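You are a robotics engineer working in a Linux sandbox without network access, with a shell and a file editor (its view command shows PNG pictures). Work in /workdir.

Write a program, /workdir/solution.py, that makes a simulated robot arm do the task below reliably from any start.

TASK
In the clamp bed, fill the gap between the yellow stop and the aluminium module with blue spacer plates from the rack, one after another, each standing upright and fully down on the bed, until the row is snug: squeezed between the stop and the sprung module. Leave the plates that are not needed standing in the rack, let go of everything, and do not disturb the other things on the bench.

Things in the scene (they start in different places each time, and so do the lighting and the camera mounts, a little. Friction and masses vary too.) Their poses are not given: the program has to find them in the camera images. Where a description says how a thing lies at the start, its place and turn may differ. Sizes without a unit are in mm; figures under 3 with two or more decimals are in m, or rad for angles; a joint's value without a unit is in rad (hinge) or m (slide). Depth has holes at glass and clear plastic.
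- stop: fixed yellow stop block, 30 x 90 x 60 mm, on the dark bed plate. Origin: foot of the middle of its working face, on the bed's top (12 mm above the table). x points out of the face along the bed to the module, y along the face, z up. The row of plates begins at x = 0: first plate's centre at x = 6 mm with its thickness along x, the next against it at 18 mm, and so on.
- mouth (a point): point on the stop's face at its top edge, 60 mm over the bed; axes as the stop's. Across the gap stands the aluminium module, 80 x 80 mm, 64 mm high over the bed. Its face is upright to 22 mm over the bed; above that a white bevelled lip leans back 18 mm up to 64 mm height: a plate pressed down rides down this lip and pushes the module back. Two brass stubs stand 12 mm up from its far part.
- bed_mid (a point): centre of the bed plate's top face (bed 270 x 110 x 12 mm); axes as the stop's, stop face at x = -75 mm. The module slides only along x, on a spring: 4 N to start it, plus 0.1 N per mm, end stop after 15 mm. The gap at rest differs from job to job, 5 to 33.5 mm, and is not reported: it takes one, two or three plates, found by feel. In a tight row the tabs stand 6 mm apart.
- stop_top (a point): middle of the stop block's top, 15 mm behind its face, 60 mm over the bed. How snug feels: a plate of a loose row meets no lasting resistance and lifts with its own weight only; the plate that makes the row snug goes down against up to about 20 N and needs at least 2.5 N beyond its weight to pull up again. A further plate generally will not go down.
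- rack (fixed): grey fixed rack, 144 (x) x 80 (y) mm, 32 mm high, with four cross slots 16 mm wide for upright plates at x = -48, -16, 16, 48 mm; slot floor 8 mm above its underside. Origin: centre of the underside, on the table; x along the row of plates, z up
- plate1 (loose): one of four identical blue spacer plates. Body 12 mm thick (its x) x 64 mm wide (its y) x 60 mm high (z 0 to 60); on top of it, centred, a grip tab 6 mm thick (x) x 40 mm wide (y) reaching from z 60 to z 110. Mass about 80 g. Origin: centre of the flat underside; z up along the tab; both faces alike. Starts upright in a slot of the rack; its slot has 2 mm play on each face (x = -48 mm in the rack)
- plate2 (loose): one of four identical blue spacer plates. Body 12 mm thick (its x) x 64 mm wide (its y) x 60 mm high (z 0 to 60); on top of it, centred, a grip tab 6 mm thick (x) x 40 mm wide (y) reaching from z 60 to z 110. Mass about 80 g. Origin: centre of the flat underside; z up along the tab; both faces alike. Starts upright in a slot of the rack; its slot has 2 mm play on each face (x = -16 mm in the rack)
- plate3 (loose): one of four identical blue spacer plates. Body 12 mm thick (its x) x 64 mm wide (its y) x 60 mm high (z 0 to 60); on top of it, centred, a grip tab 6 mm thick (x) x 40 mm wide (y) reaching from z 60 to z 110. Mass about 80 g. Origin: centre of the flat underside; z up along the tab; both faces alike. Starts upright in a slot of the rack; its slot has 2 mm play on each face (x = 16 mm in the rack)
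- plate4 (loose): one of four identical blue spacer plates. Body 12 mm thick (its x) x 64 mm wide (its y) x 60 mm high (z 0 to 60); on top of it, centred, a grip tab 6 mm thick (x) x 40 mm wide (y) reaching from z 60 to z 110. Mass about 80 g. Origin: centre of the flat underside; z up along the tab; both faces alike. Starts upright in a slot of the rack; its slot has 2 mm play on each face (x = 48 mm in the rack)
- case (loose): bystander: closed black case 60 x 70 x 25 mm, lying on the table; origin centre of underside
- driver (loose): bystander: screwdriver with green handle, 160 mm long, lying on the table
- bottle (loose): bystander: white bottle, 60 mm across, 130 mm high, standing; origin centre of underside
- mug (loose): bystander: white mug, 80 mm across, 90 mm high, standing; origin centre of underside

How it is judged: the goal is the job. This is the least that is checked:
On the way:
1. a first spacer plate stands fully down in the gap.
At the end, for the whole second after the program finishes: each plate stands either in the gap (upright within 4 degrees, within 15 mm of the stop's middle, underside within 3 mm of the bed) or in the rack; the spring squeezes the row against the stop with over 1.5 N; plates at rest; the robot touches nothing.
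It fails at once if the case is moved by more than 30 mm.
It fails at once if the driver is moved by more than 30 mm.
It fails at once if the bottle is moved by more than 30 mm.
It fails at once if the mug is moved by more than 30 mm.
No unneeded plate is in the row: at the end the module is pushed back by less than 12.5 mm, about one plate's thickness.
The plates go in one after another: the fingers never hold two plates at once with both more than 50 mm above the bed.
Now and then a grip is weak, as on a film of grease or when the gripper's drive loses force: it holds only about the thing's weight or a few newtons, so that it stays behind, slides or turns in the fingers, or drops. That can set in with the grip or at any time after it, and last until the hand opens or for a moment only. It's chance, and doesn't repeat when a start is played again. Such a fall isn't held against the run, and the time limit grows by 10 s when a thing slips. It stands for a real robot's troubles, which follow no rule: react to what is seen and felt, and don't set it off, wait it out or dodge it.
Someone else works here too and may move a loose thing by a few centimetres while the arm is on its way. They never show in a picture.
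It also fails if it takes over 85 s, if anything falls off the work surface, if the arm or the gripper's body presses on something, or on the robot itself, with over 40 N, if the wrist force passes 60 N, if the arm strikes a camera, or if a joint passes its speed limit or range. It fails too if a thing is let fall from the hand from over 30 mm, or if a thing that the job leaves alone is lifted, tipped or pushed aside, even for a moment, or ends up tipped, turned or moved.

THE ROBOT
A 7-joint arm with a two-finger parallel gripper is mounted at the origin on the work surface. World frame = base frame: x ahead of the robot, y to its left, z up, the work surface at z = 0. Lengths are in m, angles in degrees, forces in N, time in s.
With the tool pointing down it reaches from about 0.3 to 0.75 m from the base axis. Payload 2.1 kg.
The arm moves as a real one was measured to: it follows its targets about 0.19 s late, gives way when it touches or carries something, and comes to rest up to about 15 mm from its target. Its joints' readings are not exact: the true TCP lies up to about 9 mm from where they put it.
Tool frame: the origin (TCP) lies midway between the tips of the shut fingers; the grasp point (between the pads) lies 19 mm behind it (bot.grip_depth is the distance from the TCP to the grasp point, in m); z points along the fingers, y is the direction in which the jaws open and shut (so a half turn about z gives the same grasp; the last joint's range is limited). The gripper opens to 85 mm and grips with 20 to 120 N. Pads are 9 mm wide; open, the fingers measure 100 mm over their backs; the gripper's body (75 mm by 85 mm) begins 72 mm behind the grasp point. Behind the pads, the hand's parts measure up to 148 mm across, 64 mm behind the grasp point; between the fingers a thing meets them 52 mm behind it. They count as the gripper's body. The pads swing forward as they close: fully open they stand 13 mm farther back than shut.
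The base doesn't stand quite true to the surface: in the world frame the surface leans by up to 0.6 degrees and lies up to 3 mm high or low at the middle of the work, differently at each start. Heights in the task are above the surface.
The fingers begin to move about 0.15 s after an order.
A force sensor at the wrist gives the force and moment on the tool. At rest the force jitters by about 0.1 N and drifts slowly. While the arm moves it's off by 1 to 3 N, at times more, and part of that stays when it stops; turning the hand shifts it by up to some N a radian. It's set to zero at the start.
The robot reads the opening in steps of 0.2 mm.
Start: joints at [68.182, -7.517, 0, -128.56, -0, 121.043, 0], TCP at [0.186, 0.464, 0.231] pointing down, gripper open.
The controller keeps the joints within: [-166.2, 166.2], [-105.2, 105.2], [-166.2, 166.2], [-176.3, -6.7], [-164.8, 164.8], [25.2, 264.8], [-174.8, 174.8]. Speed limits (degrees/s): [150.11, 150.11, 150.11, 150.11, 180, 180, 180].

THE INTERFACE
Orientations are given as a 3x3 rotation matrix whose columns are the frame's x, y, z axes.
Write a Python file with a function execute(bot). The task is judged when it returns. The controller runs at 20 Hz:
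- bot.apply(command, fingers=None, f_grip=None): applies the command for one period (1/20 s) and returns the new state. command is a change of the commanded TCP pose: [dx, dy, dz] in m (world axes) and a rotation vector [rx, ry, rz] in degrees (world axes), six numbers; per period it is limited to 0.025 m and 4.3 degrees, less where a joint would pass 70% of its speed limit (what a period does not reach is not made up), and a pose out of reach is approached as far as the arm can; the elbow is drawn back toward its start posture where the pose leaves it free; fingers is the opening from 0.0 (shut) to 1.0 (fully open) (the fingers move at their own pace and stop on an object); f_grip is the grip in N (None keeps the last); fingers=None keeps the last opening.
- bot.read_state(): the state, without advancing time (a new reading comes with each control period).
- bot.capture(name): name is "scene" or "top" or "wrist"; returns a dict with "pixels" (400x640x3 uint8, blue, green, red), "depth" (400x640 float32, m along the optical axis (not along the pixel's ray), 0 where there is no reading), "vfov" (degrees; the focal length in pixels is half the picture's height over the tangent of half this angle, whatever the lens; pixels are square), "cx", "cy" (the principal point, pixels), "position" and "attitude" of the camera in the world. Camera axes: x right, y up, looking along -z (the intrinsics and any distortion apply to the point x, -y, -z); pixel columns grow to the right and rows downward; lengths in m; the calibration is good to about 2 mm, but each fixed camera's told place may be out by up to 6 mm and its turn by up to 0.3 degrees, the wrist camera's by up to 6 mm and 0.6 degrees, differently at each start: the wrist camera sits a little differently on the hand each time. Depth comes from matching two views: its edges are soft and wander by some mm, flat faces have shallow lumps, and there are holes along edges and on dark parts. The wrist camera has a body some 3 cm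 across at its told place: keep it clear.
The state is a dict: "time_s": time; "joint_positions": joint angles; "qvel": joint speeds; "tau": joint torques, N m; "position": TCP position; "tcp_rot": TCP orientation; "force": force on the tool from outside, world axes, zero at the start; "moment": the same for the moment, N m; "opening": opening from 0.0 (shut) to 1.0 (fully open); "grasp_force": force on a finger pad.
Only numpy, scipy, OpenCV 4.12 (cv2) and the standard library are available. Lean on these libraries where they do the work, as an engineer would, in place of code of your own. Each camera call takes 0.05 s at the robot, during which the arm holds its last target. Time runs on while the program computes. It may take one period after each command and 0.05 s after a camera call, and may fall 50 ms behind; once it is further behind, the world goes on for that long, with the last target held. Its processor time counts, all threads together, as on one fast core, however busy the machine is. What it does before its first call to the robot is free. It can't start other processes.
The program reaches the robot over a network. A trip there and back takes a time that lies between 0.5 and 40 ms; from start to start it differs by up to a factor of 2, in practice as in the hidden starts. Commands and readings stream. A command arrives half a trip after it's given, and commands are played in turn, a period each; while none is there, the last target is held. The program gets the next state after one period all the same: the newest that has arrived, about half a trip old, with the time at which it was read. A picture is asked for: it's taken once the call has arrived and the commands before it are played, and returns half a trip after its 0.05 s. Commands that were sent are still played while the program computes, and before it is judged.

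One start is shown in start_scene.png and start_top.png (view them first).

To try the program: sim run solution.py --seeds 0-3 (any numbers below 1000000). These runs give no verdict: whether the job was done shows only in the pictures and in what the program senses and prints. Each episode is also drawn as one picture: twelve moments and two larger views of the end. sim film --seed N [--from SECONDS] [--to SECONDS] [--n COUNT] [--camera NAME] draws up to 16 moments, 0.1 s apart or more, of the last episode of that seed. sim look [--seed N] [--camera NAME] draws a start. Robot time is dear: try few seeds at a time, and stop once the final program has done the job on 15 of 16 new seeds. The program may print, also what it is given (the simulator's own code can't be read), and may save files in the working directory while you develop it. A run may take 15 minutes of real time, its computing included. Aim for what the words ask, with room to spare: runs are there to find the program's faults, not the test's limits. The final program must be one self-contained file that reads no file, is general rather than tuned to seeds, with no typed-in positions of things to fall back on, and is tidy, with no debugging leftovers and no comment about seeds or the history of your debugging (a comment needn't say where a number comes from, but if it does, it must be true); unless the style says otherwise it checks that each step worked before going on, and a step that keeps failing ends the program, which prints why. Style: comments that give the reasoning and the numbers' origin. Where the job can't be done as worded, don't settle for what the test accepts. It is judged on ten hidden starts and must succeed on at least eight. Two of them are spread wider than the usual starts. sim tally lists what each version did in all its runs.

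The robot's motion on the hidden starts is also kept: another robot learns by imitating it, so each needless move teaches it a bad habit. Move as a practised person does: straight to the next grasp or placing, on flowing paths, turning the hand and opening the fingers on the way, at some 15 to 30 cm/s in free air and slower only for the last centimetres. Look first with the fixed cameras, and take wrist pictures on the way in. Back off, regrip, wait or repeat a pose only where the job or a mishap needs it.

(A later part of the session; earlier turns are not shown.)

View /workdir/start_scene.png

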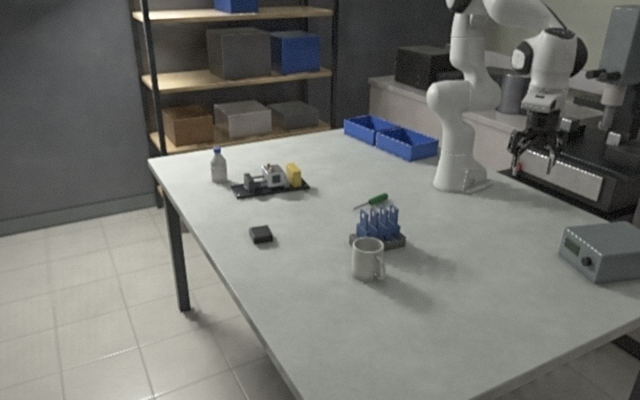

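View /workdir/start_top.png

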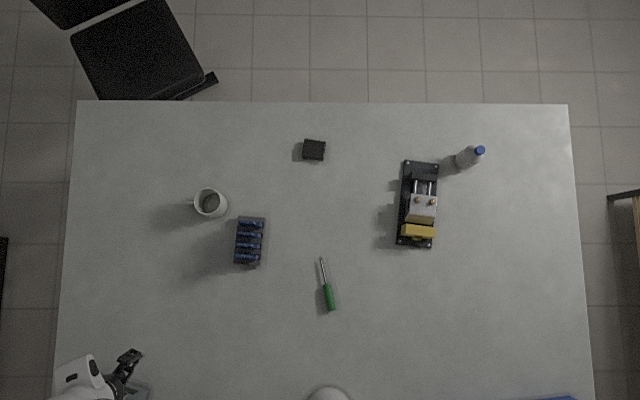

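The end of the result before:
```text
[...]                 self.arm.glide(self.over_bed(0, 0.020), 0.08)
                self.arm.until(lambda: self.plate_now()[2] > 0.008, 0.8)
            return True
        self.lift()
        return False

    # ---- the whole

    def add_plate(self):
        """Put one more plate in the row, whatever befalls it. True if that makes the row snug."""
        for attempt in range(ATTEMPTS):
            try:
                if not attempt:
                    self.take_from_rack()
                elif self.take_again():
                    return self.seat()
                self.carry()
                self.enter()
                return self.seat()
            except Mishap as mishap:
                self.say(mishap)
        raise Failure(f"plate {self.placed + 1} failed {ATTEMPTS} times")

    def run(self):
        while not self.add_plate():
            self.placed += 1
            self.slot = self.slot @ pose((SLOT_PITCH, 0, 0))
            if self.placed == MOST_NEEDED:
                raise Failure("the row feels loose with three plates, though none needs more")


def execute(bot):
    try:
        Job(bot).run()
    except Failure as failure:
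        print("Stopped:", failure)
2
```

```bash
cd /workdir && wc -l solution.py && sed -n 1,420p solution.py
```

```bash
cd /workdir && sed -n 421,800p solution.py
```

```bash
cd /workdir && sed -n 801,1300p solution.py
```

```text
1226 solution.py
"""Fill the clamp bed's gap with spacer plates until the row is snug.

Plan: the top camera finds the rack and the bed roughly. Wrist pictures taken on the way in
give the plate, the plate in the fingers, the stop and the gap. All of those come from one
camera at close range, so the errors of its mount and of the joints largely cancel. Each plate
is held by the edges of its tab (there is no room for a finger between the tabs of a row),
lowered through the middle of the mouth, laid against the row and pressed onto the bed. The row
is snug when the plate was felt to push the module back and the measured gap agrees; where the
two disagree, a short pull decides. A plate that slips away is looked for and taken up again,
and first stood on its foot if it has fallen over.

Units are m, N, s and rad. Poses are 4x4 matrices. "Task" marks figures from the task's text,
"measured" those taken from trials with this arm.
"""
from collections import deque
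from itertools import permutations

import cv2
import numpy as np
from scipy.spatial.transform import Rotation

cv2.setNumThreads(1)

# Geometry (task).
THICK, BODY_W, BODY_H = 0.012, 0.064, 0.060
TAB_T, TAB_W, PLATE_H = 0.006, 0.040, 0.110
STOP_D, STOP_W, STOP_H = 0.030, 0.090, 0.060
MODULE_D, MODULE_H = 0.080, 0.064
BED_H, SLOT_FLOOR = 0.012, 0.008
LIP_FOOT, LIP_BACK, LIP_SLOPE = 0.022, 0.018, 18 / 42
SLOT_PITCH, PLATES, MOST_NEEDED = 0.032, 4, 3
WEIGHT = 0.8
STROKE = 0.085
DT = 0.05

# The TCP goes 6 mm above the plate's shoulders. That puts the whole pad on the tab, and
# a plate that slides up in the fingers is still pushed home by the fingertips.
GRIP_HEIGHT = BODY_H + 0.006
GRIP_FORCE = 70.0       # well above the 20 N of pressing, even at a friction of 0.3
OPEN = 0.062            # 11 mm of room on each side of the tab
SPARE = 0.018           # the same room, in all, around a fallen plate; the stroke allows no more
FAST, NEAR, PRESS = 0.27, 0.12, 0.04    # m/s: free air, next to things, in the gap
TURN_RATE = np.radians(60)              # the controller allows 86 degrees/s (task)
STANDING = np.radians(40)     # up to this lean the hand can take a plate along its axis
ATTEMPTS = 5
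UP = np.array([0.0, 0.0, 1.0])


class Failure(Exception):
    """The job cannot go on."""


class Mishap(Exception):
    """A step went wrong in a way that a fresh look and a new grasp may mend."""


class Bump(Mishap):
    """The hand, or the plate in it, came down on something."""


# ---------------------------------------------------------------- poses

def pose(position=(0, 0, 0), rot=np.eye(3)):
    T = np.eye(4)
    T[:3, :3], T[:3, 3] = rot, position
    return T


def unit(v):
    return v / np.linalg.norm(v)


def axes(x, z):
    """Rotation with the given z axis and its x axis as near to x as possible."""
    z = unit(z)
    x = unit(x - z * (x @ z))
    return np.column_stack([x, np.cross(z, x), z])


def squared(T):
    """A mean of poses, made a proper pose again."""
    return pose(T[:3, 3], axes(T[:3, 0], T[:3, 2]))


def turned(rotvec):
    return Rotation.from_rotvec(rotvec).as_matrix()


def turn_between(A, B):
    """World rotation vector that takes the attitude of A to that of B."""
    return Rotation.from_matrix(B[:3, :3] @ A[:3, :3].T).as_rotvec()


def shifted(T, offset):
    return pose(T[:3, 3] + offset, T[:3, :3])


def local(T, points):
    return (points - T[:3, 3]) @ T[:3, :3]


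def lean(T, up=UP):
    return np.arccos(np.clip(T[:3, 2] @ up, -1, 1))


GRASP = pose((0, 0, GRIP_HEIGHT), np.diag([1.0, -1.0, -1.0]))   # the tool in the plate's frame


# ---------------------------------------------------------------- pictures

def within(q, x, y, z):
    return ((q[..., 0] > x[0]) & (q[..., 0] < x[1]) & (q[..., 1] > y[0]) & (q[..., 1] < y[1])
            & (q[..., 2] > z[0]) & (q[..., 2] < z[1]))


def robust_fit(A, b, tolerances):
    """Least squares that drops points beyond each of the shrinking tolerances in turn."""
    keep = np.ones(len(b), bool)
    for tolerance in tolerances:
        k = np.linalg.lstsq(A[keep], b[keep], rcond=None)[0]
        keep = np.abs(A @ k - b) < tolerance
    return np.linalg.lstsq(A[keep], b[keep], rcond=None)[0], keep


def densest(values, half_width):
    """Middle of the densest cluster of values, and a mask of its members."""
    ordered = np.sort(values)
    counts = np.searchsorted(ordered, ordered + 2 * half_width) - np.arange(len(ordered))
    members = np.abs(values - ordered[counts.argmax()] - half_width) <= half_width
    return float(np.median(values[members])), members


class View:
    """A picture as world points and colours, with the table's plane fitted to it."""

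    def __init__(self, shot, correction=np.zeros(3)):
        self.pixels, depth = shot["pixels"], shot["depth"]
        self.camera = pose(shot["position"] + correction, shot["attitude"])
        rows, cols = depth.shape
        self.focal = rows / 2 / np.tan(np.radians(shot["vfov"]) / 2)
        self.centre = np.array([shot["cx"], shot["cy"]])
        u = ((np.arange(cols) - shot["cx"]) / self.focal).astype(np.float32)
        v = ((np.arange(rows) - shot["cy"]) / self.focal).astype(np.float32)
        self.depth = depth = np.where(depth > 0, depth, np.float32(np.nan))
        rays = cv2.merge([u * depth, -v[:, None] * depth, -depth])
        self.points = cv2.transform(rays, self.camera[:3])

        # Most of what lies near z = 0 is table. Its normal is "up" as this camera sees it,
        # which takes the base's lean and the camera's tilt out of all later fits.
        p = self.points[::8, ::8].reshape(-1, 3)
        p = p[np.abs(p[:, 2]) < 0.025].astype(float)
        k, _ = robust_fit(np.c_[p[:, :2], np.ones(len(p))], p[:, 2], (0.010, 0.005, 0.003))
        self.up = unit(np.array([-k[0], -k[1], 1.0]))
        self.table = k      # z = k[0] x + k[1] y + k[2]
        self.height = cv2.transform(self.points, np.array([[-k[0], -k[1], 1, -k[2]]]))

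        # Blue minus red, over brightness, with the grey table as white. Measured: the stop is
        # under -0.3 and the plates over 0.3, or over 0.15 in the top camera when it is hazy.
        grey = np.median(self.pixels[::8, ::8][np.abs(self.height[::8, ::8]) < 0.006], axis=0)
        b, g, r = (cv2.blur(channel, (3, 3)) / np.float32(level)
                   for channel, level in zip(cv2.split(self.pixels), grey))
        self.blueness = (b - r) / ((b + g + r) / 3 + 0.05)
        self.yellow = self.blueness < -0.28

    def project(self, points):
        q = local(self.camera, points)
        return self.centre + self.focal * q[..., :2] * (1, -1) / -q[..., 2:]

    def flattened(self, T, xs, ys, z):
        """The colours on a grid at height z of frame T, one row for each x."""
        grid = np.stack([*np.meshgrid(xs, ys, indexing="ij"), np.full((len(xs), len(ys)), z)], -1)
        uv = self.project(grid @ T[:3, :3].T + T[:3, 3]).astype(np.float32)
        return cv2.remap(self.pixels, uv, None, cv2.INTER_LINEAR).astype(np.float32)

    def steep(self):
        """Pixels whose depth is smeared across an edge: seen at under 11 degrees, if real."""
        slope = np.hypot(*np.gradient(np.log(self.depth))) * self.focal
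        return ~(slope < 5)

    def around(self, T, x, y, z, mask=None):
        """The points inside a box of frame T, in that frame."""
        corners = np.array(np.meshgrid(x, y, z)).reshape(3, -1).T @ T[:3, :3].T + T[:3, 3]
        uv = self.project(corners)
        (u0, v0), (u1, v1) = np.clip([uv.min(0), uv.max(0) + 1], 0, 10000).astype(int)
        window = np.s_[v0:v1, u0:u1]
        p = self.points[window].reshape(-1, 3) if mask is None else self.points[window][mask[window]]
        q = local(T, p)
        return q[within(q, x, y, z)]

    def blobs(self, mask, least, bridge=1):
        """Index pairs of the mask's connected pieces, joined across `bridge` pixels."""
        grown = cv2.dilate(mask.astype(np.uint8), np.ones((bridge, bridge), np.uint8))
        _, labels = cv2.connectedComponents(grown)
        rows, cols = np.nonzero(mask)
        labels = labels[rows, cols]
        return [(rows[labels == i], cols[labels == i])
                for i in np.flatnonzero(np.bincount(labels) >= least)]


def footprint(points):
    """Centre, long direction, length and width of points seen from above."""
    xy = points[:, :2].astype(float)
    directions = np.linalg.eigh(np.cov(xy.T))[1]
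    low, high = np.percentile(xy @ directions, [1, 99], axis=0)
    width, length = high - low
    return np.r_[directions @ (low + high) / 2, 0], np.r_[directions[:, 1], 0], length, width


def find_bed_and_rack(view):
    """Rough frames of the stop and of the rack from the top camera, or None."""
    reach = np.hypot(view.points[..., 0], view.points[..., 1])
    stops, racks = [], []
    for blob in view.blobs(view.yellow & (view.height > 0.05) & (view.height < 0.095), 60):
        centre, long, length, width = footprint(view.points[blob])
        if 0.06 < length < 0.12 and width < 0.06 and 0.25 < np.median(reach[blob]) < 0.85:
            # The module's top, 64 mm over the bed, shows on which side the gap is.
            sides = [pose(centre + BED_H * UP, axes(s * np.cross(long, UP), UP)) for s in (1, -1)]
            seen = [len(view.around(T, (0.04, 0.13), (-0.04, 0.04), (0.045, 0.09))) for T in sides]
            stops.append((max(seen), sides[np.argmax(seen)] @ pose((STOP_D / 2, 0, 0))))
    if not stops:
        return None
    stop = max(stops, key=lambda s: s[0])[1]
    for blob in view.blobs((view.blueness > 0.15) & (view.height > 0.03) & (view.height < 0.13), 80, 6):
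        centre, long, length, width = footprint(view.points[blob])
        # Four plates cover 108 x 64 mm; the bottle's cap is smaller and the bins are larger.
        if 0.08 < length < 0.16 and 0.03 < width < 0.10 and 0.25 < np.median(reach[blob]) < 0.85:
            along = long if long @ stop[:3, 0] > 0 else -long
            racks.append((view.blueness[blob].sum(), pose(centre, axes(along, UP))))
    return (stop, max(racks, key=lambda r: r[0])[1]) if racks else None


def camera_offset(view, tool):
    """How far the wrist camera misplaces things, in tool axes, from the fully open fingers.

    Measured with a half turn over the stop and a touch on it: the fingers' near sides lie at
    x = -6.3 mm, and the backs of their lowest links at z = -86.3 mm. The pads are symmetric in y.
    """
    pads = [view.around(tool, (-0.022, 0.022), y, (-0.050, -0.026))
            for y in ((-0.065, -0.02), (0.02, 0.065))]
    if min(map(len, pads)) < 50:
        raise Failure("the wrist camera does not see the fingers")
    x = np.mean([np.percentile(q[:, 0], 15) for q in pads]) + 0.0063
    y = (np.percentile(pads[0][:, 1], 95) + np.percentile(pads[1][:, 1], 5)) / 2
    links = [view.around(tool @ pose((x, y + side, 0)), (-0.0043, 0.0037), (-0.004, 0.004),
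                         (-0.100, -0.072)) for side in (-0.059, 0.059)]
    z = np.median(np.vstack(links)[:, 2]) + 0.0863
    return np.array([x, y, z])


def fit_stop(view, guess):
    """The stop's frame from a wrist picture, or None.

    Depth gives the height of its top. Depth edges wander, so the edges come from the colours,
    sampled on a 0.5 mm grid laid on that top.
    """
    T = pose(guess[:3, 3], axes(guess[:3, 0], view.up))
    q = view.around(T, (-0.06, 0.025), (-0.075, 0.075), (0.04, 0.085), view.yellow)
    if len(q) < 400:
        return None
    top, members = densest(q[:, 2], 0.0015)
    centre, long, length, _ = footprint(q[members])
    if not 0.075 < length < 0.105:
        return None
    ahead = np.cross(long, UP) * np.sign(long[1])
    T = T @ pose(centre + (top - STOP_H) * UP, axes(ahead, UP)) @ pose((STOP_D / 2, 0, 0))

    step = 0.0005
    xs, ys = np.arange(-0.026, 0.010, step), np.arange(-0.056, 0.056, step)
    patch = view.flattened(T, xs, ys, STOP_H)
    # Cut off at zero, so that a blue plate beyond the edge counts the same as the dark bed.
    yellowness = np.maximum((patch[..., 1] + patch[..., 2]) / 2 - patch[..., 0], 0)
    yellowness = cv2.GaussianBlur(yellowness, (0, 0), 1.2)

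    near_face, inner = xs > -0.007, np.abs(ys) < 0.040
    fall = -np.gradient(yellowness, axis=0)[near_face][:, inner]
    (x, slope), keep = robust_fit(np.c_[np.ones(inner.sum()), ys[inner]],
                                  xs[near_face][fall.argmax(0)], (0.003, 0.0015, 0.0008))
    if keep.mean() < 0.5:
        return None
    rise = np.gradient(yellowness[xs < -0.006].mean(0))
    y = (ys[rise.argmax()] + ys[rise.argmin()]) / 2
    return T @ pose((x, y, 0), turned(-slope * UP))


def measure_gap(view, stop):
    """Distance from the stop to the module's upright face, from its bevelled lip, or None."""
    q = view.around(stop, (0.002, 0.075), (-0.037, 0.037), (0.028, 0.058))
    if len(q) < 60:
        return None
    gap, members = densest(q[:, 0] - (q[:, 2] - LIP_FOOT) * LIP_SLOPE, 0.001)
    # Measured on snug rows, whose width is known: this reads 0.4 mm wide, give or take 0.5 mm.
    return gap - 0.0004 if members.sum() >= 60 and members.mean() > 0.3 and gap > 0 else None


def measure_gap_finely(view, stop, about):
    """The same from the module's far top edge, which shows only with the hand well above it."""
    xs = about + MODULE_D + np.arange(-0.004, 0.004, 0.00025)
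    patch = view.flattened(stop, xs, np.arange(-0.036, 0.036, 0.001), MODULE_H)
    fall = -np.gradient(cv2.GaussianBlur(patch.mean(2), (0, 0), 1.5), axis=0)
    edges = xs[fall.argmax(0)]
    members = densest(edges, 0.0006)[1]
    # Measured on snug rows: this reads 0.3 mm narrow, give or take 0.2 mm.
    return edges[members].mean() - MODULE_D + 0.0003 if members.mean() > 0.6 else None


def tab_top(view, plate, below, above):
    """How far the tab's top lies above where the pose `plate` puts it, or None."""
    q = view.around(plate, (-0.002, 0.002), (-0.014, 0.014), (PLATE_H - below, PLATE_H + above))
    if len(q) < 20:
        return None
    top, members = densest(q[:, 2], 0.0012)
    return top - PLATE_H if members.sum() >= 20 else None


def fit_face(view, T, slack):
    """Refine a plate's pose with the face it turns to the camera (its -x side), or None."""
    for tolerance in (slack, 0.0025):
        # Both boxes keep 6 mm from the edges, where depth is soft.
        tab = view.around(T, (-TAB_T / 2 - tolerance, -TAB_T / 2 + tolerance),
                          (-0.014, 0.014), (BODY_H + 0.006, PLATE_H - 0.006))
        body = view.around(T, (-THICK / 2 - tolerance, -THICK / 2 + tolerance),
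                           (-0.026, 0.026), (0.034, BODY_H - 0.006))
        if len(tab) < 60:
            return None
        q = np.vstack([tab + (TAB_T / 2, 0, 0), body + (THICK / 2, 0, 0)])
        (x, by_y, by_z), keep = robust_fit(np.c_[np.ones(len(q)), q[:, 1:]], q[:, 0],
                                           (0.003, 0.0015, 0.001))
        if keep.sum() < 60:
            return None
        T = T @ pose((x, 0, 0), turned((0, by_z, -by_y)))
    return T


def standing_plates(view, frame, x, y):
    """Poses of the plates whose tabs stand inside a rectangle of `frame`, by rising x."""
    plates = []
    # Tab tops are 110 mm over the table, 118 in the rack and 122 on the bed.
    for blob in view.blobs((view.height > 0.103) & (view.height < 0.130), 40):
        p = view.points[blob]
        top = np.percentile(p[:, 2], 90)
        p = p[p[:, 2] > top - 0.004]
        if len(p) < 20:
            continue
        centre, long, length, width = footprint(p)
        if not (0.030 < length < 0.052 and width < 0.012
                and within(local(frame, centre + top * UP), x, y, (-1, 1))):
            continue
        ahead = np.cross(long, UP)
        T = pose(centre + top * UP, axes(ahead * np.sign(ahead @ frame[:3, 0]), view.up))
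        plates.append(T @ pose((0, 0, -PLATE_H)))
    return sorted(plates, key=lambda T: local(frame, T[:3, 3])[0])


def held_plate(view, tool):
    """The pose of the plate between the fingers, in the tool's frame, or None."""
    T = tool @ np.linalg.inv(GRASP)
    q = view.around(T, (-0.03, 0.03), (-0.012, 0.012), (BODY_H + 0.002, PLATE_H + 0.012))
    if len(q) < 30:
        return None
    # The highest thing between the pads is the tab's top: it shows how far the plate has slid.
    top = np.percentile(q[:, 2], 95)
    x = np.median(q[q[:, 2] > top - 0.003, 0])
    T = fit_face(view, T @ pose((x, 0, top - PLATE_H)), 0.008)
    rise = None if T is None else tab_top(view, T, 0.008, 0.008)
    return None if rise is None else np.linalg.inv(tool) @ T @ pose((0, 0, rise))


def plate_distance(q):
    """Signed distance from points in a plate's frame to its surface."""
    def box(*size):
        x, y, z = (np.abs(q[..., 0]) - size[0] / 2, np.abs(q[..., 1]) - size[1] / 2,
                   np.abs(q[..., 2] - size[2] / 2) - size[2] / 2)
        outside = np.sqrt(np.maximum(x, 0) ** 2 + np.maximum(y, 0) ** 2 + np.maximum(z, 0) ** 2)
        return outside + np.minimum(np.maximum(np.maximum(x, y), z), 0)
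    return np.minimum(box(THICK, BODY_W, BODY_H), box(TAB_T, TAB_W, PLATE_H))


def fit_solid(view, points, guesses):
    """Fit the whole plate, in any attitude, to points. Returns a score up to 1, and the pose.

    Gauss-Newton on the distance to the surface, for all guesses at once to save time. Seen
    edge on, a plate's tilt is ill defined, so each guess is also tried resting squarely on
    one of its sides, and such a fit is preferred unless a tilted one is clearly better.
    """
    points = points[::len(points) // 200 + 1].astype(float)
    centre = points.mean(0)
    resting = []
    for T in guesses:
        side = np.abs(view.up @ T[:3, :3]).argmax()
        axis = T[:3, side] * np.sign(T[:3, side] @ view.up)
        square = Rotation.align_vectors([view.up], [axis])[0].as_matrix()
        resting.append(pose(centre, square) @ pose(-centre) @ T)
    poses = np.array(list(guesses) + resting)
    rests = np.arange(len(poses)) >= len(guesses)
    R, origin = poses[:, :3, :3], poses[:, :3, 3]
    damping = np.diag([1, 1, 1, 1e-3, 1e-3, 1e-3]) + rests[:, None, None] * np.diag([0, 0, 0, 1e3, 1e3, 0])
    for scale in np.geomspace(0.008, 0.0015, 14):
        q = (points - origin[:, None]) @ R
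        distance = plate_distance(q)
        normals = np.stack([plate_distance(q + 1e-5 * e) - distance for e in np.eye(3)], -1) / 1e-5
        normals = normals @ R.transpose(0, 2, 1)
        J = np.concatenate([normals, np.cross(points - centre, normals)], -1)
        weighted = J.transpose(0, 2, 1) / (1 + (distance[:, None] / scale) ** 2)
        change = np.linalg.solve(weighted @ J + damping, weighted @ distance[..., None])[..., 0]
        turn = turned(change[:, 3:])
        R, origin = turn @ R, centre + change[:, :3] + (turn @ (origin - centre)[..., None])[..., 0]

    # A wrong fit puts part of the plate in the table, or where the camera sees something behind.
    core = np.stack(np.meshgrid(0, np.linspace(-0.029, 0.029, 9), np.linspace(0.003, 0.107, 14)), -1)
    core = core[plate_distance(core) < -0.002] @ R.transpose(0, 2, 1) + origin[:, None]
    nearest = cv2.erode(np.nan_to_num(view.depth), np.ones((3, 3), np.uint8))
    u, v = np.moveaxis(np.clip(view.project(core).round(), 0, np.subtract(nearest.shape[::-1], 1)), -1, 0)
    wrong = ((nearest[v.astype(int), u.astype(int)] > 0.002 - local(view.camera, core)[..., 2])
             | (core[..., 2] < core[..., :2] @ view.table[:2] + view.table[2]))
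    distance = plate_distance((points - origin[:, None]) @ R)
    scores = np.exp(-(distance / 0.0025) ** 2).mean(1) - 2 * wrong.mean(1) - 0.06 * ~rests
    best = scores.argmax()
    return scores[best], pose(origin[best], R[best])
```

```text
def find_loose_plate(view, mask, is_other):
    """The pose that best explains one blob of the mask and is not another plate's, or None."""
    fits = []
    for blob in view.blobs(mask, 120, bridge=9):
        p = view.points[blob].astype(float)
        centre = p.mean(0)
        _, along, length, width = footprint(p)
        if length < 0.036 and width > 0.014 and np.median(view.height[blob]) > 0.11:
            continue        # the bottle's cap
        # Guess that the plate's axes are the blob's own, or else level and upright. A blob too
        # large for any of them is a bin.
        guesses = []
        for frame in (np.linalg.eigh(np.cov(p.T))[1].T, axes(along, view.up).T):
            for x, z in permutations(frame, 2):
                away = x * np.sign(x @ (centre - view.camera[:3, 3]))
                for T in (pose(centre, axes(away, z)), pose(centre, axes(away, -z))):
                    # The size is judged without the fringes: shiny things mirror the blue.
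                    low, lower, upper, high = np.percentile(local(T, p), [3, 15, 85, 97], axis=0)
                    if (upper - lower > (THICK + 0.012, BODY_W + 0.006, PLATE_H)).any():
                        continue
                    # Part of it may be hidden, so each end of the blob is tried as an edge.
                    for y in {0, round(low[1] + BODY_W / 2, 2), round(high[1] - BODY_W / 2, 2)}:
                        for foot in {round(low[2], 2), round(high[2] - PLATE_H, 2)}:
                            guesses.append(T @ pose((0.003, y, foot)))
        if guesses:
            fits.append(fit_solid(view, p, guesses))
    score, T = max((f for f in fits if not is_other(f[1])), key=lambda f: f[0], default=(0, None))
    return T if score > 0.55 else None


# ---------------------------------------------------------------- reach and room

# The Franka arm's modified Denavit-Hartenberg table (a, d, alpha).
LINKS = ((0, 0.333, 0), (0, 0, -90), (0, 0.316, 90), (0.0825, 0, 90), (-0.0825, 0.384, -90),
         (0, 0, 90), (0.088, 0, 90))
JOINT_LIMITS = np.radians([(-166, 166), (-105, 105), (-166, 166), (-176, -7), (-164, 164),
                           (25, 264), (-174, 174)])     # task


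def joint_frames(q):
    T, frames = np.eye(4), []
    for angle, (a, d, alpha) in zip(q, LINKS):
        ca, sa = np.cos(np.radians(alpha)), np.sin(np.radians(alpha))
        c, s = np.cos(angle), np.sin(angle)
        T = T @ np.array([[c, -s, 0, a], [s * ca, c * ca, -sa, -sa * d],
                          [s * sa, c * sa, ca, ca * d], [0, 0, 0, 1]])
        frames.append(T)
    return np.array(frames)


def follow(q, flange_to_tool, goals):
    """The joints after moving straight through the goals, or None if that would bring the arm
    within 8 degrees of a joint limit or near to full stretch."""
    for goal in goals:
        for left in (8, 7, 6, 5, 4, 3, 2, 1, 1):
            frames = joint_frames(q)
            tool, z = frames[-1] @ flange_to_tool, frames[:, :3, 2]
            jacobian = np.hstack([np.cross(z, tool[:3, 3] - frames[:, :3, 3]), z]).T
            error = np.r_[goal[:3, 3] - tool[:3, 3], turn_between(tool, goal)]
            q = q + np.linalg.pinv(jacobian) @ error / left
            room = min((q - JOINT_LIMITS[:, 0]).min(), (JOINT_LIMITS[:, 1] - q).min())
            if room < np.radians(8) or q[3] > np.radians(-45):
                return None
    return q


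def hand_hits(tool, opening, obstacles):
    """How many points the hand sweeps through as it comes down onto a pose.

    The boxes are the task's sizes with a few mm to spare: fingers, links, body, camera, wrist.
    """
    half = opening / 2
    boxes = (((-0.009, 0.009), (half - 0.002, half + 0.011), (-0.065, -0.008)),
             ((-0.009, 0.009), (-half - 0.011, 0.002 - half), (-0.065, -0.008)),
             ((-0.023, 0.023), (-0.078, 0.078), (-0.135, -0.062)),
             ((-0.044, 0.044), (-0.048, 0.048), (-0.200, -0.086)),
             ((-0.110, -0.040), (-0.020, 0.050), (-0.205, -0.140)),
             ((-0.090, 0.090), (-0.090, 0.090), (-0.360, -0.190)))
    q = np.vstack([local(shifted(tool, lift * UP), obstacles) for lift in (0, 0.015, 0.04, 0.08)])
    return sum(within(q, *box).sum() for box in boxes)


# ---------------------------------------------------------------- motion

class Arm:
    """Streams smooth motion. A lead point runs along the path; the reference is its running
    mean, which rounds corners and lets one move flow into the next; a slow integral term, the
    trim, takes out the offset at which the arm would otherwise come to rest."""

    WINDOW = np.hanning(11)[1:-1] / np.hanning(11).sum()    # 0.45 s
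    GAIN = 2.0          # 1/s; more makes the trim hunt against the joints' friction
    CALM_AFTER = 0.55   # s; measured: after a fast move the arm is 10 mm off for about this long
    BRAKING = 0.3       # m/s2 at the end of a fast move, which keeps that error small

    def __init__(self, bot):
        self.bot = bot
        self.state = bot.read_state()
        self.command = self.tool
        self.model = [self.tool] * 4
        self.bias, self.error = np.zeros(6), np.zeros(6)
        self.trim_from = np.inf
        self.holding = None     # the opening under which what is held has gone
        self.guard = None       # the vertical force that counts as a bump
        self.fingers = STROKE
        self.restart(self.tool)

    @property
    def tool(self):
        return pose(self.state["position"], self.state["tcp_rot"])

    @property
    def opening(self):
        return self.state["opening"] * STROKE

    @property
    def force(self):
        return np.asarray(self.state["force"])

    @property
    def time(self):
        return self.state["time_s"]

    def trim(self, on, delay=0.0):
        """The trim must be off in contact, where it would wind up."""
        self.trim_from = self.time + delay if on else np.inf

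    def restart(self, T):
        """Drop the path that is still to be played and carry on from T."""
        self.lead = T
        self.trail = deque([T] * len(self.WINDOW), maxlen=len(self.WINDOW))

    def step(self):
        self.trail.append(self.lead)
        reference = squared(np.tensordot(self.WINDOW, np.array(self.trail), 1))
        target = pose(reference[:3, 3] + self.bias[:3], turned(self.bias[3:]) @ reference[:3, :3])
        move, turn = target[:3, 3] - self.command[:3, 3], turn_between(self.command, target)
        # Stay inside the controller's limits, so that self.command remains its true target.
        move *= min(1, 0.024 / max(np.linalg.norm(move), 1e-9))
        turn *= min(1, np.radians(4) / max(np.linalg.norm(turn), 1e-9))
        self.command = pose(self.command[:3, 3] + move, turned(turn) @ self.command[:3, :3])
        before = self.time
        self.state = self.bot.apply(np.r_[move, np.degrees(turn)], self.fingers / STROKE, GRIP_FORCE)

        # Four first-order lags, 0.21 s in all (measured), say where a true arm would be by now.
        for _ in range(int(np.clip(round((self.time - before) / DT), 1, 10))):
            due = reference
            for i, stage in enumerate(self.model):
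                due = self.model[i] = stage + 0.49 * (due - stage)
        due = squared(due)
        self.error = np.r_[due[:3, 3] - self.state["position"], turn_between(self.tool, due)]
        if self.time >= self.trim_from:
            limit = np.repeat([0.018, 0.05], 3)     # the task's 15 mm, with a little to spare
            self.bias = np.clip(self.bias + self.GAIN * DT * self.error, -limit, limit)
        if self.holding and self.opening < self.holding:
            self.holding = None
            raise Mishap("the plate left the fingers")
        if self.guard is not None and self.force[2] > self.guard:
            self.halt()
            raise Bump("came down on something")

    def halt(self):
        """Stop where the arm is heading, but go no lower than it is now."""
        T = self.command.copy()
        T[:3, 3] -= self.bias[:3]
        T[2, 3] = max(T[2, 3], self.state["position"][2])
        self.restart(pose(T[:3, 3], turned(-self.bias[3:]) @ T[:3, :3]))
        self.guard = None
        self.trim(False)

    def watch(self, rise=7.0):
        """Raise a Bump when the force rises this much; motion alone gives up to 3 N (task)."""
        self.guard = self.force[2] + rise

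    def glide(self, goal, speed, unless=lambda: False):
        """Run the lead point straight to the goal. The arm gets there about 0.45 s later."""
        start, turn = self.lead, turn_between(self.lead, goal)
        move = goal[:3, 3] - start[:3, 3]
        periods = max(1, round(max(np.linalg.norm(move) / speed, np.linalg.norm(turn) / TURN_RATE) / DT))
        for share in np.arange(1, periods + 1) / periods:
            if unless():
                return
            self.lead = pose(start[:3, 3] + share * move, turned(share * turn) @ start[:3, :3])
            self.step()

    def arch(self, goal, rise, fall, glance=None):
        """A Bezier curve that leaves upwards and arrives downwards, turning the hand on the way.

        `glance` is called once, 12 cm before the end, and returns a better goal.
        """
        self.trim(False)
        start, turn = self.lead, turn_between(self.lead, goal)
        a, b = start[:3, 3], goal[:3, 3]
        t = np.linspace(0, 1, 200)[:, None]
        curve = ((1 - t) ** 3 * a + 3 * t * (1 - t) ** 2 * (a + rise * UP)
                 + 3 * t ** 2 * (1 - t) * (b + fall * UP) + t ** 3 * b)
        shares = (3 * t ** 2 - 2 * t ** 3).ravel()
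        lengths = np.linalg.norm(np.diff(curve, axis=0), axis=1)
        speeds = np.minimum(FAST, np.sqrt(NEAR ** 2 + 2 * self.BRAKING * np.cumsum(lengths[::-1])[::-1]))
        spans = np.maximum(lengths / speeds, np.diff(shares) * np.linalg.norm(turn) / TURN_RATE)
        clock = np.r_[0, np.cumsum(spans)]
        change = np.zeros(3)
        for now in np.linspace(0, clock[-1], int(clock[-1] / DT) + 2)[1:]:
            share = np.interp(now, clock, shares)
            self.lead = pose([np.interp(now, clock, c) for c in curve.T] + share * change,
                             turned(share * turn) @ start[:3, :3])
            self.bias *= 0.95       # the offset found at one place is not the next one's
            self.step()
            if glance and np.linalg.norm((b - self.state["position"])[:2]) < 0.12:
                goal, glance = glance(), None
                change, turn = goal[:3, 3] - b, turn_between(start, goal)
        self.trim(True, self.CALM_AFTER)

    def until(self, condition, timeout):
        """Let the arm follow on until the condition holds. False if the time ran out."""
        for _ in range(round(timeout / DT)):
            if condition():
                return True
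            self.step()
        return condition()

    def off(self, goal):
        """How far the TCP is from the goal, along each of the goal's axes."""
        return np.abs(local(goal, self.state["position"]))

    def still(self, degrees_per_second):
        return np.abs(self.state["qvel"]).max() < degrees_per_second

    def open(self, width):
        held, self.holding, self.fingers = self.opening, None, width
        if not self.until(lambda: self.opening > min(held + 0.008, width - 0.002), 1.0):
            raise Failure("the fingers do not open")

    def close_on(self, width):
        self.trim(False)
        self.guard, self.fingers = None, 0.0
        # A weak grip shows little force, so the fingers' coming to rest is what counts.
        recent = deque([STROKE], maxlen=2)

        def stopped():
            recent.append(self.opening)
            return self.opening < width + 0.003 and abs(recent[0] - recent[1]) < 0.001

        self.until(stopped, 1.0)
        # Measured: the pads give 2 to 4 mm at this force.
        if not max(width - 0.006, 0.3 * width) < self.opening < width + 0.004:
            raise Mishap(f"the fingers closed to {self.opening * 1e3:.0f} mm, not on the plate")
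        self.holding = max(self.opening - 0.005, self.opening / 2)


# ---------------------------------------------------------------- the job

class Job:
    def __init__(self, bot):
        self.bot, self.arm = bot, Arm(bot)
        shot, tool = bot.capture("wrist"), self.arm.tool
        self.mount = np.linalg.inv(tool) @ pose(shot["position"], shot["attitude"])
        self.offset = camera_offset(View(shot), tool)
        self.flange_to_tool = np.linalg.inv(joint_frames(self.joints)[-1]) @ tool
        for _ in range(ATTEMPTS):
            found = find_bed_and_rack(View(bot.capture("top")))
            if found:
                break
        else:
            raise Failure("the top camera does not show the stop and the rack")
        self.stop, self.rack = found
        self.slot = self.rack @ pose((-1.5 * SLOT_PITCH, 0, SLOT_FLOOR))    # of the plate in use
        self.held = np.linalg.inv(GRASP)    # the plate in the tool's frame
        self.free = 0.0                     # the vertical force with the plate touching nothing
        self.entry = 0.005                  # how far past its place a plate enters the mouth
        self.placed = 0
        self.gaps = []                      # readings of the gap at rest

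    @property
    def joints(self):
        return np.radians(self.arm.state["joint_positions"])

    def look(self):
        """A wrist picture, and the tool's pose at the moment it was taken."""
        shot = self.bot.capture("wrist")
        tool = pose(shot["position"], shot["attitude"]) @ np.linalg.inv(self.mount)
        return View(shot, -tool[:3, :3] @ self.offset), tool

    def say(self, text):
        print(f"{self.arm.time:5.1f} s: {text}")

    # ---- taking a plate

    def rack_plate(self, view):
        """The rack's plate nearest the camera, whose face no other plate hides, or None."""
        # The plates stand within 48 mm of the middle; the rest is room for the top camera's error.
        plates = standing_plates(view, self.rack, (-0.085, 0.085), (-0.07, 0.07))
        return plates[0] if plates else None

    def take_from_rack(self):
        def hover():
            return shifted(self.slot @ GRASP, 0.095 * UP)

        def glance():
            plate = self.rack_plate(self.look()[0])
            if plate is not None:
                self.slot = plate
            return hover()

        def locate(view):
            plate = self.rack_plate(view)
            if plate is not None:
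                self.slot = plate
                return fit_face(view, plate, 0.005)

        self.arm.fingers = OPEN
        if self.placed:
            self.arm.arch(hover(), 0.06, 0.05)
        else:
            self.arm.arch(hover(), 0.0, 0.05, glance)
        self.grasp_tab(self.slot, locate)
        self.lift()

    def grasp_tab(self, plate, locate, shift=0.0, at_rest=False):
        """From above the plate, go down its axis, correct by one picture and grip its tab."""
        arm = self.arm
        gate = plate @ GRASP @ pose((0, 0, -0.056))     # fingertips 18 mm above the tab
        arm.glide(gate, NEAR)
        arm.until(lambda: arm.off(gate)[:2].max() < 0.015 and (arm.still(3) or not at_rest), 1.2)
        self.free = arm.force[2] - WEIGHT
        plate = locate(self.look()[0])
        if plate is None:
            raise Mishap("the plate is not seen where it was")
        # Measured: the hand ends up some 1.5 mm beyond and below where it aims.
        grasp = plate @ pose((shift - 0.0015, 0, 0.0015)) @ GRASP
        gate = grasp @ pose((0, 0, -0.054))
        arm.watch()
        if (np.abs(local(gate, arm.lead[:3, 3])[:2]) > (0.014, 0.007)).any():
            # Too far off to mend on the way down: a finger would land on the tab.
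            arm.glide(gate, NEAR)
            arm.until(lambda: arm.off(gate)[:2].max() < 0.006, 1.0)
        arm.glide(grasp @ pose((0, 0, -0.042)), NEAR)
        arm.glide(grasp, NEAR)
        # The fingers take 0.3 s to reach the tab, in which the arm covers its last 5 mm.
        arm.until(lambda: (arm.off(grasp) < (0.002, 0.003, 0.005)).all(), 1.5)
        if arm.off(grasp)[0] > 0.004:
            raise Mishap("the hand did not get to the tab")
        arm.close_on(TAB_W)
        self.held = np.linalg.inv(arm.tool) @ plate

    def lift(self):
        """Draw the plate out along its axis. If the grip fails while the plate is still in its
        slot, set it back and grip again."""
        arm = self.arm
        grasp, held = arm.lead, self.held

        def weak():
            return arm.state["grasp_force"] < GRIP_FORCE / 2

        for _ in range(ATTEMPTS):
            # Measured: the arm drifts 3 mm outward when it turns from going down to going up.
            # The start is gentle, so that the picture comes at about 10 mm of the slot's 24.
            out = grasp @ pose((-0.003, 0, -0.108))     # where it passes over the other tabs
            start = arm.tool
            arm.glide(out, NEAR, unless=lambda: weak() or arm.off(start)[2] > 0.006)
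            if not weak():
                self.check_grip(*self.look())
                if self.held[2, 3] - held[2, 3] < 0.004:
                    arm.glide(out, FAST)
                    return
            self.say("the grip is weak or the plate slides; gripping again")
            arm.restart(grasp)
            arm.watch(10.0)
            arm.step()
            arm.until(lambda: arm.off(grasp)[2] < 0.008 and arm.still(5), 1.0)
            arm.guard = None
            arm.open(OPEN)
            arm.close_on(TAB_W)
            self.held = held
        raise Failure("the fingers get no firm grip")

    def check_grip(self, view, tool):
        """Follow the plate if it slides or turns in the fingers. Its loss shows in the opening."""
        held = held_plate(view, tool)
        if held is not None:
            self.held = held
```

```text

    # ---- putting it in the row

    def place(self, index=None, stop=None):
        """The pose of a plate of the row; by default of the one that comes next."""
        index = self.placed if index is None else index
        return (self.stop if stop is None else stop) @ pose(((index + 0.5) * THICK, 0, 0))

    def over_bed(self, x, height):
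        """The tool's pose that puts the held plate x past its place, at a height over the bed."""
        return self.place() @ pose((x, 0, height)) @ np.linalg.inv(self.held)

    def plate_now(self):
        """Where the held plate's underside is, from its place."""
        return local(self.place(), (self.arm.tool @ self.held)[:3, 3])

    def check_bed(self, adopt):
        """Look at the grip, the stop and the gap. False if the stop is not seen."""
        view, tool = self.look()
        self.check_grip(view, tool)
        stop = fit_stop(view, self.stop)
        if stop is None:
            return False
        gap = measure_gap(view, stop)
        if gap is not None:
            self.gaps.append(gap)
        if adopt:
            self.stop = stop
            self.aim(view)
        return True

    def aim(self, view):
        """Choose where the plate enters: midway between the row's end and the lip's top edge,
        and at most 5 mm from the row, which is all the room it needs."""
        slack = 0.0
        if self.placed:
            tab = view.around(self.place(self.placed - 1), (-0.005, 0.010), (-0.014, 0.014),
                              (PLATE_H - 0.0015, PLATE_H + 0.002))
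            slack = max(np.median(tab[:, 0]), 0) if len(tab) > 20 else 0.0
        self.entry = slack + 0.005
        if self.gaps:
            play = np.median(self.gaps) + LIP_BACK - (self.placed + 1) * THICK
            self.entry = np.clip((slack + play) / 2, slack + 0.002, self.entry)

    def carry(self):
        """Bring the plate over the mouth."""
        def hover():
            # The arm arrives up to 10 mm off (measured), so it aims well beyond the row's tabs.
            return self.over_bed(0.018, 0.120) if self.placed else self.over_bed(0.010, 0.115)

        def glance():
            # From here the plate does not yet hide the module. A picture at speed puts the stop
            # up to 8 mm off (measured), which only improves on the top camera.
            self.check_bed(adopt=not self.placed)
            return hover()

        self.arm.arch(hover(), 0.055, 0.06, glance)

    def enter(self):
        """Lower the plate through the mouth."""
        arm = self.arm
        for _ in range(ATTEMPTS):
            try:
                arm.watch()
                arm.glide(self.over_bed(self.entry + 0.002, 0.080), 0.08)
                if not any(self.check_bed(adopt=True) for _ in range(ATTEMPTS)):
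                    raise Failure("the wrist camera does not show the stop")
                arm.glide(self.over_bed(self.entry, 0.071), 0.06)
                arm.until(lambda: -0.002 < self.plate_now()[0] - self.entry < 0.0035
                          and abs(self.plate_now()[1]) < 0.008, 1.5)
                free = deque([arm.force[2]], maxlen=7)
                height = 0.071
                while self.plate_now()[2] > 0.052 and height > 0.02:
                    if self.plate_now()[2] > 0.063:
                        free.append(arm.force[2])
                    height = self.sink(height)
                arm.guard, self.free = None, np.median(free)
                return
            except Bump:
                self.say("the plate met something above the gap; lifting it to aim again")
                clear = max(self.plate_now()[2], 0.07) + 0.02
                arm.glide(self.over_bed(self.plate_now()[0], clear), NEAR)
                arm.glide(self.over_bed(self.entry + 0.006, clear), NEAR)
                arm.until(lambda: self.plate_now()[2] > clear - 0.006, 1.0)
                arm.trim(True)
        raise Failure("the plate does not find the mouth")

    def sink(self, height):
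        """One period of the way down; returns the lead point's new height.

        Once below the shoulders the plate is laid against the row, with 1 mm of overlap that
        the arm's give turns into about 1 N. The overlap grows on the bed, because the arm
        drifts away from the row when it presses down (measured).
        """
        height -= DT * (0.06 if height > 0.035 else PRESS if height > 0.008 else 0.03)
        x = np.interp(height, (-0.012, 0.0, 0.040, 0.056), (-0.003, -0.001, -0.001, self.entry))
        self.arm.lead = self.over_bed(x, height)
        self.arm.step()
        return height

    def press(self):
        """Press the plate onto the bed. Returns the largest lasting resistance on the way."""
        arm = self.arm
        arm.trim(False)
        drag = []
        # Snug plates took 5 to 7 N (measured). Before going on to the task's 20 N and beyond,
        # look: a plate that has slid down in the fingers is on the bed already.
        for limit in (11, 22, 28):
            height = local(self.place(), (arm.lead @ self.held)[:3, 3])[2]
            # The arm gives about 1 mm per N (measured), so the lead point has to go below the
            # bed, and farther still if the plate slides up in the fingers.
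            while height > -0.075:
                height = self.sink(height)
                push = arm.force[2] - self.free
                if self.plate_now()[2] > 0.005:
                    drag.append(push)
                    if np.median(drag[-3:]) > limit:
                        break
                elif push > min(max(np.median(drag[-5:] or [0]), 0) + 4, 28):
                    self.unload()
                    break
            # Only the tab's height tells the bed from a plate that has slid in the fingers.
            # With the fingertips on the shoulders, its top is 53 mm behind the TCP.
            view, tool = self.look()
            slid = tab_top(view, tool @ self.held, 0.045, self.held[2, 3] - PLATE_H + 0.058)
            self.held = self.held @ pose((0, 0, slid or 0))
            rise = local(self.place(stop=fit_stop(view, self.stop)), (tool @ self.held)[:3, 3])[2]
            if rise < 0.002:
                self.unload()
                return max((np.median(drag[i:i + 5]) for i in range(len(drag) - 4)), default=0.0)
            if slid is None:
                break
        self.unload()
        arm.open(OPEN)
        raise Mishap("the plate does not go fully down")

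    def unload(self):
        """Take the load off, so that the hand does not spring forward when it opens."""
        self.arm.restart(self.over_bed(0, self.plate_now()[2]))

    def pull_is_resisted(self):
        """The task's own test of a snug row: pull the plate up a little, then seat it again."""
        arm = self.arm
        start, pulls = self.plate_now()[2], []
        for height in np.arange(0, 0.035, 0.025 * DT):
            arm.lead = self.over_bed(0.001, start + height)
            arm.step()
            if self.plate_now()[2] > start + 0.001:
                pulls.append(self.free - arm.force[2])
            if len(pulls) >= 6:
                break
        # Friction turns round with the motion and the sensor's offset does not, so the mean of
        # the way up and the way down is friction alone: none if loose, 2.5 N or more if snug.
        down = self.press()
        return not pulls or (np.median(pulls) + down) / 2 > 1.5

    def module_touches(self, row):
        """A plate held half a degree askew jams in half a mm of play, and feels snug. Let go,
        it straightens, and the module's place shows whether any play is left."""
        self.arm.until(lambda: self.arm.still(1.5), 0.6)
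        gaps = []
        for _ in range(3):
            view = self.look()[0]
            stop = fit_stop(view, self.stop)
            gap = None if stop is None else measure_gap_finely(view, stop, row)
            if gap is not None:
                gaps.append(gap)
        return not gaps or np.mean(gaps) < row + 0.0003

    def seat(self):
        """Press the plate home, judge the row, let go and check. True if the row is snug."""
        arm = self.arm
        resistance = self.press()
        snug = resistance > 1.6     # measured: under 1 N in a loose row, over 2.5 N in a snug one
        row = (self.placed + 1) * THICK
        gap = np.median(self.gaps) if self.gaps else np.nan
        near_fit = abs(gap - row) < 0.0012      # too close for the gap's reading to tell
        if np.isnan(gap) or (snug != (gap < row) and not near_fit):
            snug = self.pull_is_resisted()
        arm.open(OPEN)
        clear = shifted(arm.lead, 0.080 * UP)
        arm.glide(clear, 0.2)
        if snug:
            arm.until(lambda: arm.off(clear)[2] < 0.012, 1.0)      # clear of the tabs
        view = self.look()[0]
        stop = fit_stop(view, self.stop)
        # A loose plate may stand a few mm off the row: the next one closes that up.
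        rises = [tab_top(view, self.place(stop=stop) @ pose((x, 0, 0)), 0.01, 0.01) for x in (0, 0.004)]
        if stop is not None and not any(r is not None and abs(r) < 0.003 for r in rises):
            raise Mishap("the plate does not stand in its place")
        if snug and near_fit:
            snug = self.module_touches(row)
        self.say(f"plate {self.placed + 1} is down against {resistance:.1f} N in a gap of "
                 f"{gap * 1e3:.1f} mm: the row is {'snug' if snug else 'loose'}")
        return snug

    # ---- after a mishap

    def loose_mask(self, view):
        """The pixels that may show the plate in use: blue, but not of the row or the rack."""
        row = within(local(self.stop, view.points), (-0.004, self.placed * THICK - 0.001),
                     (-0.05, 0.05), (0, PLATE_H + 0.004))
        waiting = (PLATES - 1 - self.placed) * SLOT_PITCH
        rack = within(local(self.slot, view.points), (SLOT_PITCH - 0.012, waiting + 0.02),
                      (-0.044, 0.044), (0, PLATE_H + 0.005))
        return (view.blueness > 0.25) & (view.height > 0.002) & ~(row | rack | view.steep())

    def is_other(self, plate):
        """Whether a pose is that of a plate waiting in the rack or standing in the row. From
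        afar these are seen up to 15 mm off (measured), so parts of them escape the mask."""
        waiting = (PLATES - 1 - self.placed) * SLOT_PITCH
        in_rack = within(local(self.slot, plate[:3, 3]), (SLOT_PITCH / 2, waiting + SLOT_PITCH / 2),
                         (-0.03, 0.03), (-0.012, 0.012))
        in_row = within(local(self.stop, plate[:3, 3]), (-0.015, self.placed * THICK),
                        (-0.03, 0.03), (-0.012, 0.012))
        return lean(plate) < np.radians(12) and (in_rack or (in_row and self.placed > 0))

    def facing(self, plate):
        """Both faces are alike: name them so that the hand turns least on its way to the bed."""
        return plate if plate[:3, 0] @ self.stop[:3, 0] > 0 else plate @ pose(rot=turned(np.pi * UP))

    def survey(self, spot, height, attitude):
        """Look down from a place. Returns the view, the plate in use or None, and the points
        of everything that stands on the table."""
        arm = self.arm
        spot = spot * (1, 1, 0)
        goal = pose(spot * min(1, 0.64 / np.linalg.norm(spot)) + height * UP, attitude)  # in reach
        arm.glide(goal, FAST)
        arm.until(lambda: arm.still(4) and arm.off(goal).max() < 0.02, 1.2)
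        view, tool = self.look()
        # Depth at the hand's outline runs down to the table, so the outline is left out too.
        hand = (local(tool, view.points)[..., 2] < 0.004).astype(np.uint8)
        clear = cv2.dilate(hand, np.ones((9, 9), np.uint8)) == 0
        plate = find_loose_plate(view, clear & self.loose_mask(view), self.is_other)
        return view, plate, view.points[::2, ::2][(clear & (view.height > 0.005))[::2, ::2]]

    def search(self):
        """Find the plate in use. Returns its pose, the last view and the other things' points."""
        arm = self.arm
        arm.halt()
        if not arm.fingers:
            arm.open(np.clip(arm.opening + SPARE, OPEN, STROKE))
        attitude, here = (self.stop @ GRASP)[:3, :3], arm.tool[:3, 3]
        arm.glide(shifted(arm.lead, max(0.19 - arm.lead[2, 3], 0) * UP), 0.2)
        plate = None
        if arm.lead[2, 2] < -0.95:      # a low look is enough for a plate that still stands
            view, plate, things = self.survey(here, 0.20, arm.lead[:3, :3])
            if (plate is not None and lean(plate) < STANDING
                    and np.linalg.norm((plate[:3, 3] - here)[:2]) < 0.08):
                return plate, view, things
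        # The high looks lie a little outward, because the hand hides what is beyond it.
        ahead = 0.07 * self.stop[:3, 0]
        spots = [here, self.rack[:3, 3], self.stop[:3, 3]]
        for _ in range(len(spots) + 1):
            if plate is None and not spots:
                break
            spot = spots.pop(0) if plate is None else plate[:3, 3] + plate[:3, 2] * PLATE_H / 2
            view, plate, things = self.survey(spot + ahead, 0.30, attitude)
            # Only a look from above it shows all that the hand could meet around the plate.
            if plate is not None and np.linalg.norm((plate[:3, 3] - spot)[:2]) < 0.12:
                q = local(plate, things)
                return plate, view, things[(plate_distance(q) > 0.005) & (np.abs(q).max(1) < 0.45)]
        raise Failure("the plate is nowhere to be seen")

    def relocate(self, plate):
        """A fresh close fit of a plate near a known pose, as a function of the view."""
        def locate(view):
            p = view.points[self.loose_mask(view)]
            p = p[plate_distance(local(plate, p)) < 0.018]
            if len(p) < 150:
                return None
            score, T = fit_solid(view, p, [plate @ pose((x, 0, 0)) for x in np.arange(-2, 3) * 0.006])
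            if score < 0.5:
                return None
            # On a standing plate the face gives the better angles.
            face = fit_face(view, T, 0.005) if lean(T) < np.radians(30) else None
            return T if face is None else face
        return locate

    def plan_righting(self, plate, view, things):
        """Choose how to grip a lying plate and where to put it.

        The plate has to turn by 90 degrees. The hand shares that out: it comes in slanted from
        the tab's end and sets down slanted the other way. Where there is no room for that, it
        comes straight down and first lays the plate in the open, its tab towards the robot.
        Returns the grip (the tool in the plate's frame), its width, and the plate's new pose.
        """
        flat = abs(plate[2, 0]) > abs(plate[2, 1])      # else it lies on a narrow side
        down = -np.sign(plate[2, 1 - flat]) * np.eye(3)[1 - flat]
        # Grip width, place along the plate, and how far the TCP goes past the plate's middle:
        # the pads' swing at that width (13 mm at full opening, task) and some depth of grip.
        holds = (((BODY_W, 0.045, 0.0075), (TAB_W, 0.085, 0.0035), (BODY_W, 0.018, 0.0075)) if flat
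                 else ((THICK, 0.045, 0.0), (THICK, 0.020, -0.010), (TAB_T, 0.085, 0.0)))
        grips = []
        for rank, (width, along, past) in enumerate(holds):
            for slant in (45, 58, 70, 33, 90):
                z = np.sin(np.radians(slant)) * down - np.cos(np.radians(slant)) * UP
                for side in (1, -1):
                    grip = pose(along * UP + past * z, axes(side * (down + UP), z))
                    tool = plate @ grip
                    if tool[2, 2] < -0.5 and hand_hits(tool, width + SPARE, things) <= 3:
                        cost = (rank + abs(slant - 45) / 30 + 5 * (slant == 90)
                                + 0.3 * np.linalg.norm(turn_between(self.arm.lead, tool)))
                        grips.append((cost, grip, width, slant < 90))

        # Free spots on the table, in the easy part of the arm's reach, nearest first.
        middle = (plate @ (0, 0, PLATE_H / 2, 1))[:2]
        offsets = np.stack(np.meshgrid(*[np.arange(-0.21, 0.22, 0.03)] * 2), -1).reshape(-1, 2)
        spots = [xy for xy in middle + offsets[np.argsort(np.linalg.norm(offsets, axis=1))]
                 if 0.42 < np.linalg.norm(xy) < 0.60
                 and (np.linalg.norm(things[:, :2] - xy, axis=1) < 0.085).sum() <= 3][:6]
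        for _, grip, width, stands in sorted(grips, key=lambda g: g[0]):
            tool = plate @ grip
            q = follow(self.joints, self.flange_to_tool, [shifted(tool, 0.09 * UP), tool])
            for xy in spots if q is not None else ():
                spot = pose(np.r_[xy, view.table @ np.r_[xy, 1]], axes(np.r_[xy, 0], view.up))
                if stands:
                    goals = [spot @ pose(rot=turned(yaw * UP)) for yaw in np.radians(range(0, 360, 30))]
                    goals.sort(key=lambda T: np.linalg.norm(turn_between(tool, T @ grip))
                               + np.linalg.norm(turn_between(T @ grip, self.facing(T) @ GRASP)))
                else:
                    lying = pose((0, 0, (THICK if flat else BODY_W) / 2), axes(-UP, -down).T)
                    goals = [spot @ pose(rot=turned(yaw * UP)) @ lying @ pose((0, 0, -PLATE_H / 2))
                             for yaw in np.radians((0, 45, -45, 180))]
                for goal in goals:
                    path = [shifted(goal @ grip, 0.08 * UP), goal @ grip]
                    if stands:
                        path.append(shifted(self.facing(goal) @ GRASP, 0.09 * UP))
                    if (hand_hits(goal @ grip, width + SPARE, things) <= 3
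                            and follow(q, self.flange_to_tool, path) is not None):
                        return grip, width, goal
        raise Failure("the hand has no safe way to the fallen plate")

    def stand_up(self, plate, view, things):
        """Move a lying plate as plan_righting says. Returns its new pose."""
        arm = self.arm
        grip, width, stand = self.plan_righting(plate, view, things)
        arm.fingers = width + SPARE
        gate = shifted(plate @ grip, 0.045 * UP)
        arm.arch(shifted(gate, 0.06 * UP), 0.0, 0.06)
        arm.glide(gate, NEAR)
        arm.until(lambda: arm.off(gate).max() < 0.004, 1.2)
        closer = self.relocate(plate)(self.look()[0])
        if closer is not None:      # glare can hide it from this slant; the first fix is fair
            plate = closer
        tool = plate @ grip
        arm.watch(5.0)
        try:
            arm.glide(shifted(tool, 0.025 * UP), 0.08)
            arm.glide(tool, PRESS)
            arm.until(lambda: arm.off(tool).max() < 0.0015, 1.2)
        except Bump:
            if arm.off(tool).max() > 0.006:     # nearer than that it is only the table
                raise
        arm.close_on(width)
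        down = stand @ np.linalg.inv(plate) @ arm.tool
        arm.glide(shifted(arm.lead, 0.07 * UP), 0.2)
        arm.arch(shifted(down, 0.07 * UP), 0.10, 0.10)
        arm.glide(shifted(down, 0.02 * UP), NEAR)
        arm.until(lambda: arm.off(down).max() < 0.025, 1.0)
        arm.watch(2.5)
        try:
            arm.glide(shifted(down, -0.02 * UP), 0.03)
            arm.until(lambda: False, 0.5)
            raise Failure("the table is not felt under the plate")
        except Bump:
            arm.open(width + SPARE)
        arm.glide(arm.lead @ pose((0, 0, -0.05)), NEAR)
        arm.glide(shifted(arm.lead, (0.17 - arm.lead[2, 3]) * UP), 0.2)
        return stand

    def take_again(self):
        """Find the plate in use and grip its tab. True if it is already in its place in the gap."""
        plate, view, things = self.search()
        if lean(plate) > STANDING:
            plate = self.stand_up(plate, view, things)
        if lean(plate) > STANDING:      # it has only been laid in the open
            plate = self.stand_up(*self.search())
        if lean(plate) > STANDING:
            raise Failure("the fallen plate cannot be stood up")
        plate = self.facing(plate)
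        self.arm.fingers = OPEN
        x, y, z = local(self.place(), plate[:3, 3])
        in_gap = abs(x) < 0.025 and abs(y) < 0.05 and z < 0.06
        self.arm.arch(plate @ GRASP @ pose((0, 0, -0.075)), 0.0, 0.02)
        # Beside the row the pads keep 2 mm farther from the neighbour's tab. The hand comes
        # from any side here, so the picture waits until it has stopped.
        self.grasp_tab(plate, self.relocate(plate), 0.002 if in_gap and self.placed else 0.0, True)
        if in_gap and abs(y) < 0.015 and z < 0.045 and lean(plate) < np.radians(10):
            if z < 0.010:       # off the bed, or friction keeps it from coming to the row
                self.arm.glide(self.over_bed(0, 0.020), 0.08)
                self.arm.until(lambda: self.plate_now()[2] > 0.008, 0.8)
            return True
        self.lift()
        return False

    # ---- the whole

    def add_plate(self):
        """Put one more plate in the row, whatever befalls it. True if that makes the row snug."""
        for attempt in range(ATTEMPTS):
            try:
                if not attempt:
                    self.take_from_rack()
                elif self.take_again():
                    return self.seat()
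                self.carry()
                self.enter()
                return self.seat()
            except Mishap as mishap:
                self.say(mishap)
        raise Failure(f"plate {self.placed + 1} failed {ATTEMPTS} times")

    def run(self):
        while not self.add_plate():
            self.placed += 1
            self.slot = self.slot @ pose((SLOT_PITCH, 0, 0))
            if self.placed == MOST_NEEDED:
                raise Failure("the row feels loose with three plates, though none needs more")


def execute(bot):
    try:
        Job(bot).run()
    except Failure as failure:
        print("Stopped:", failure)
```

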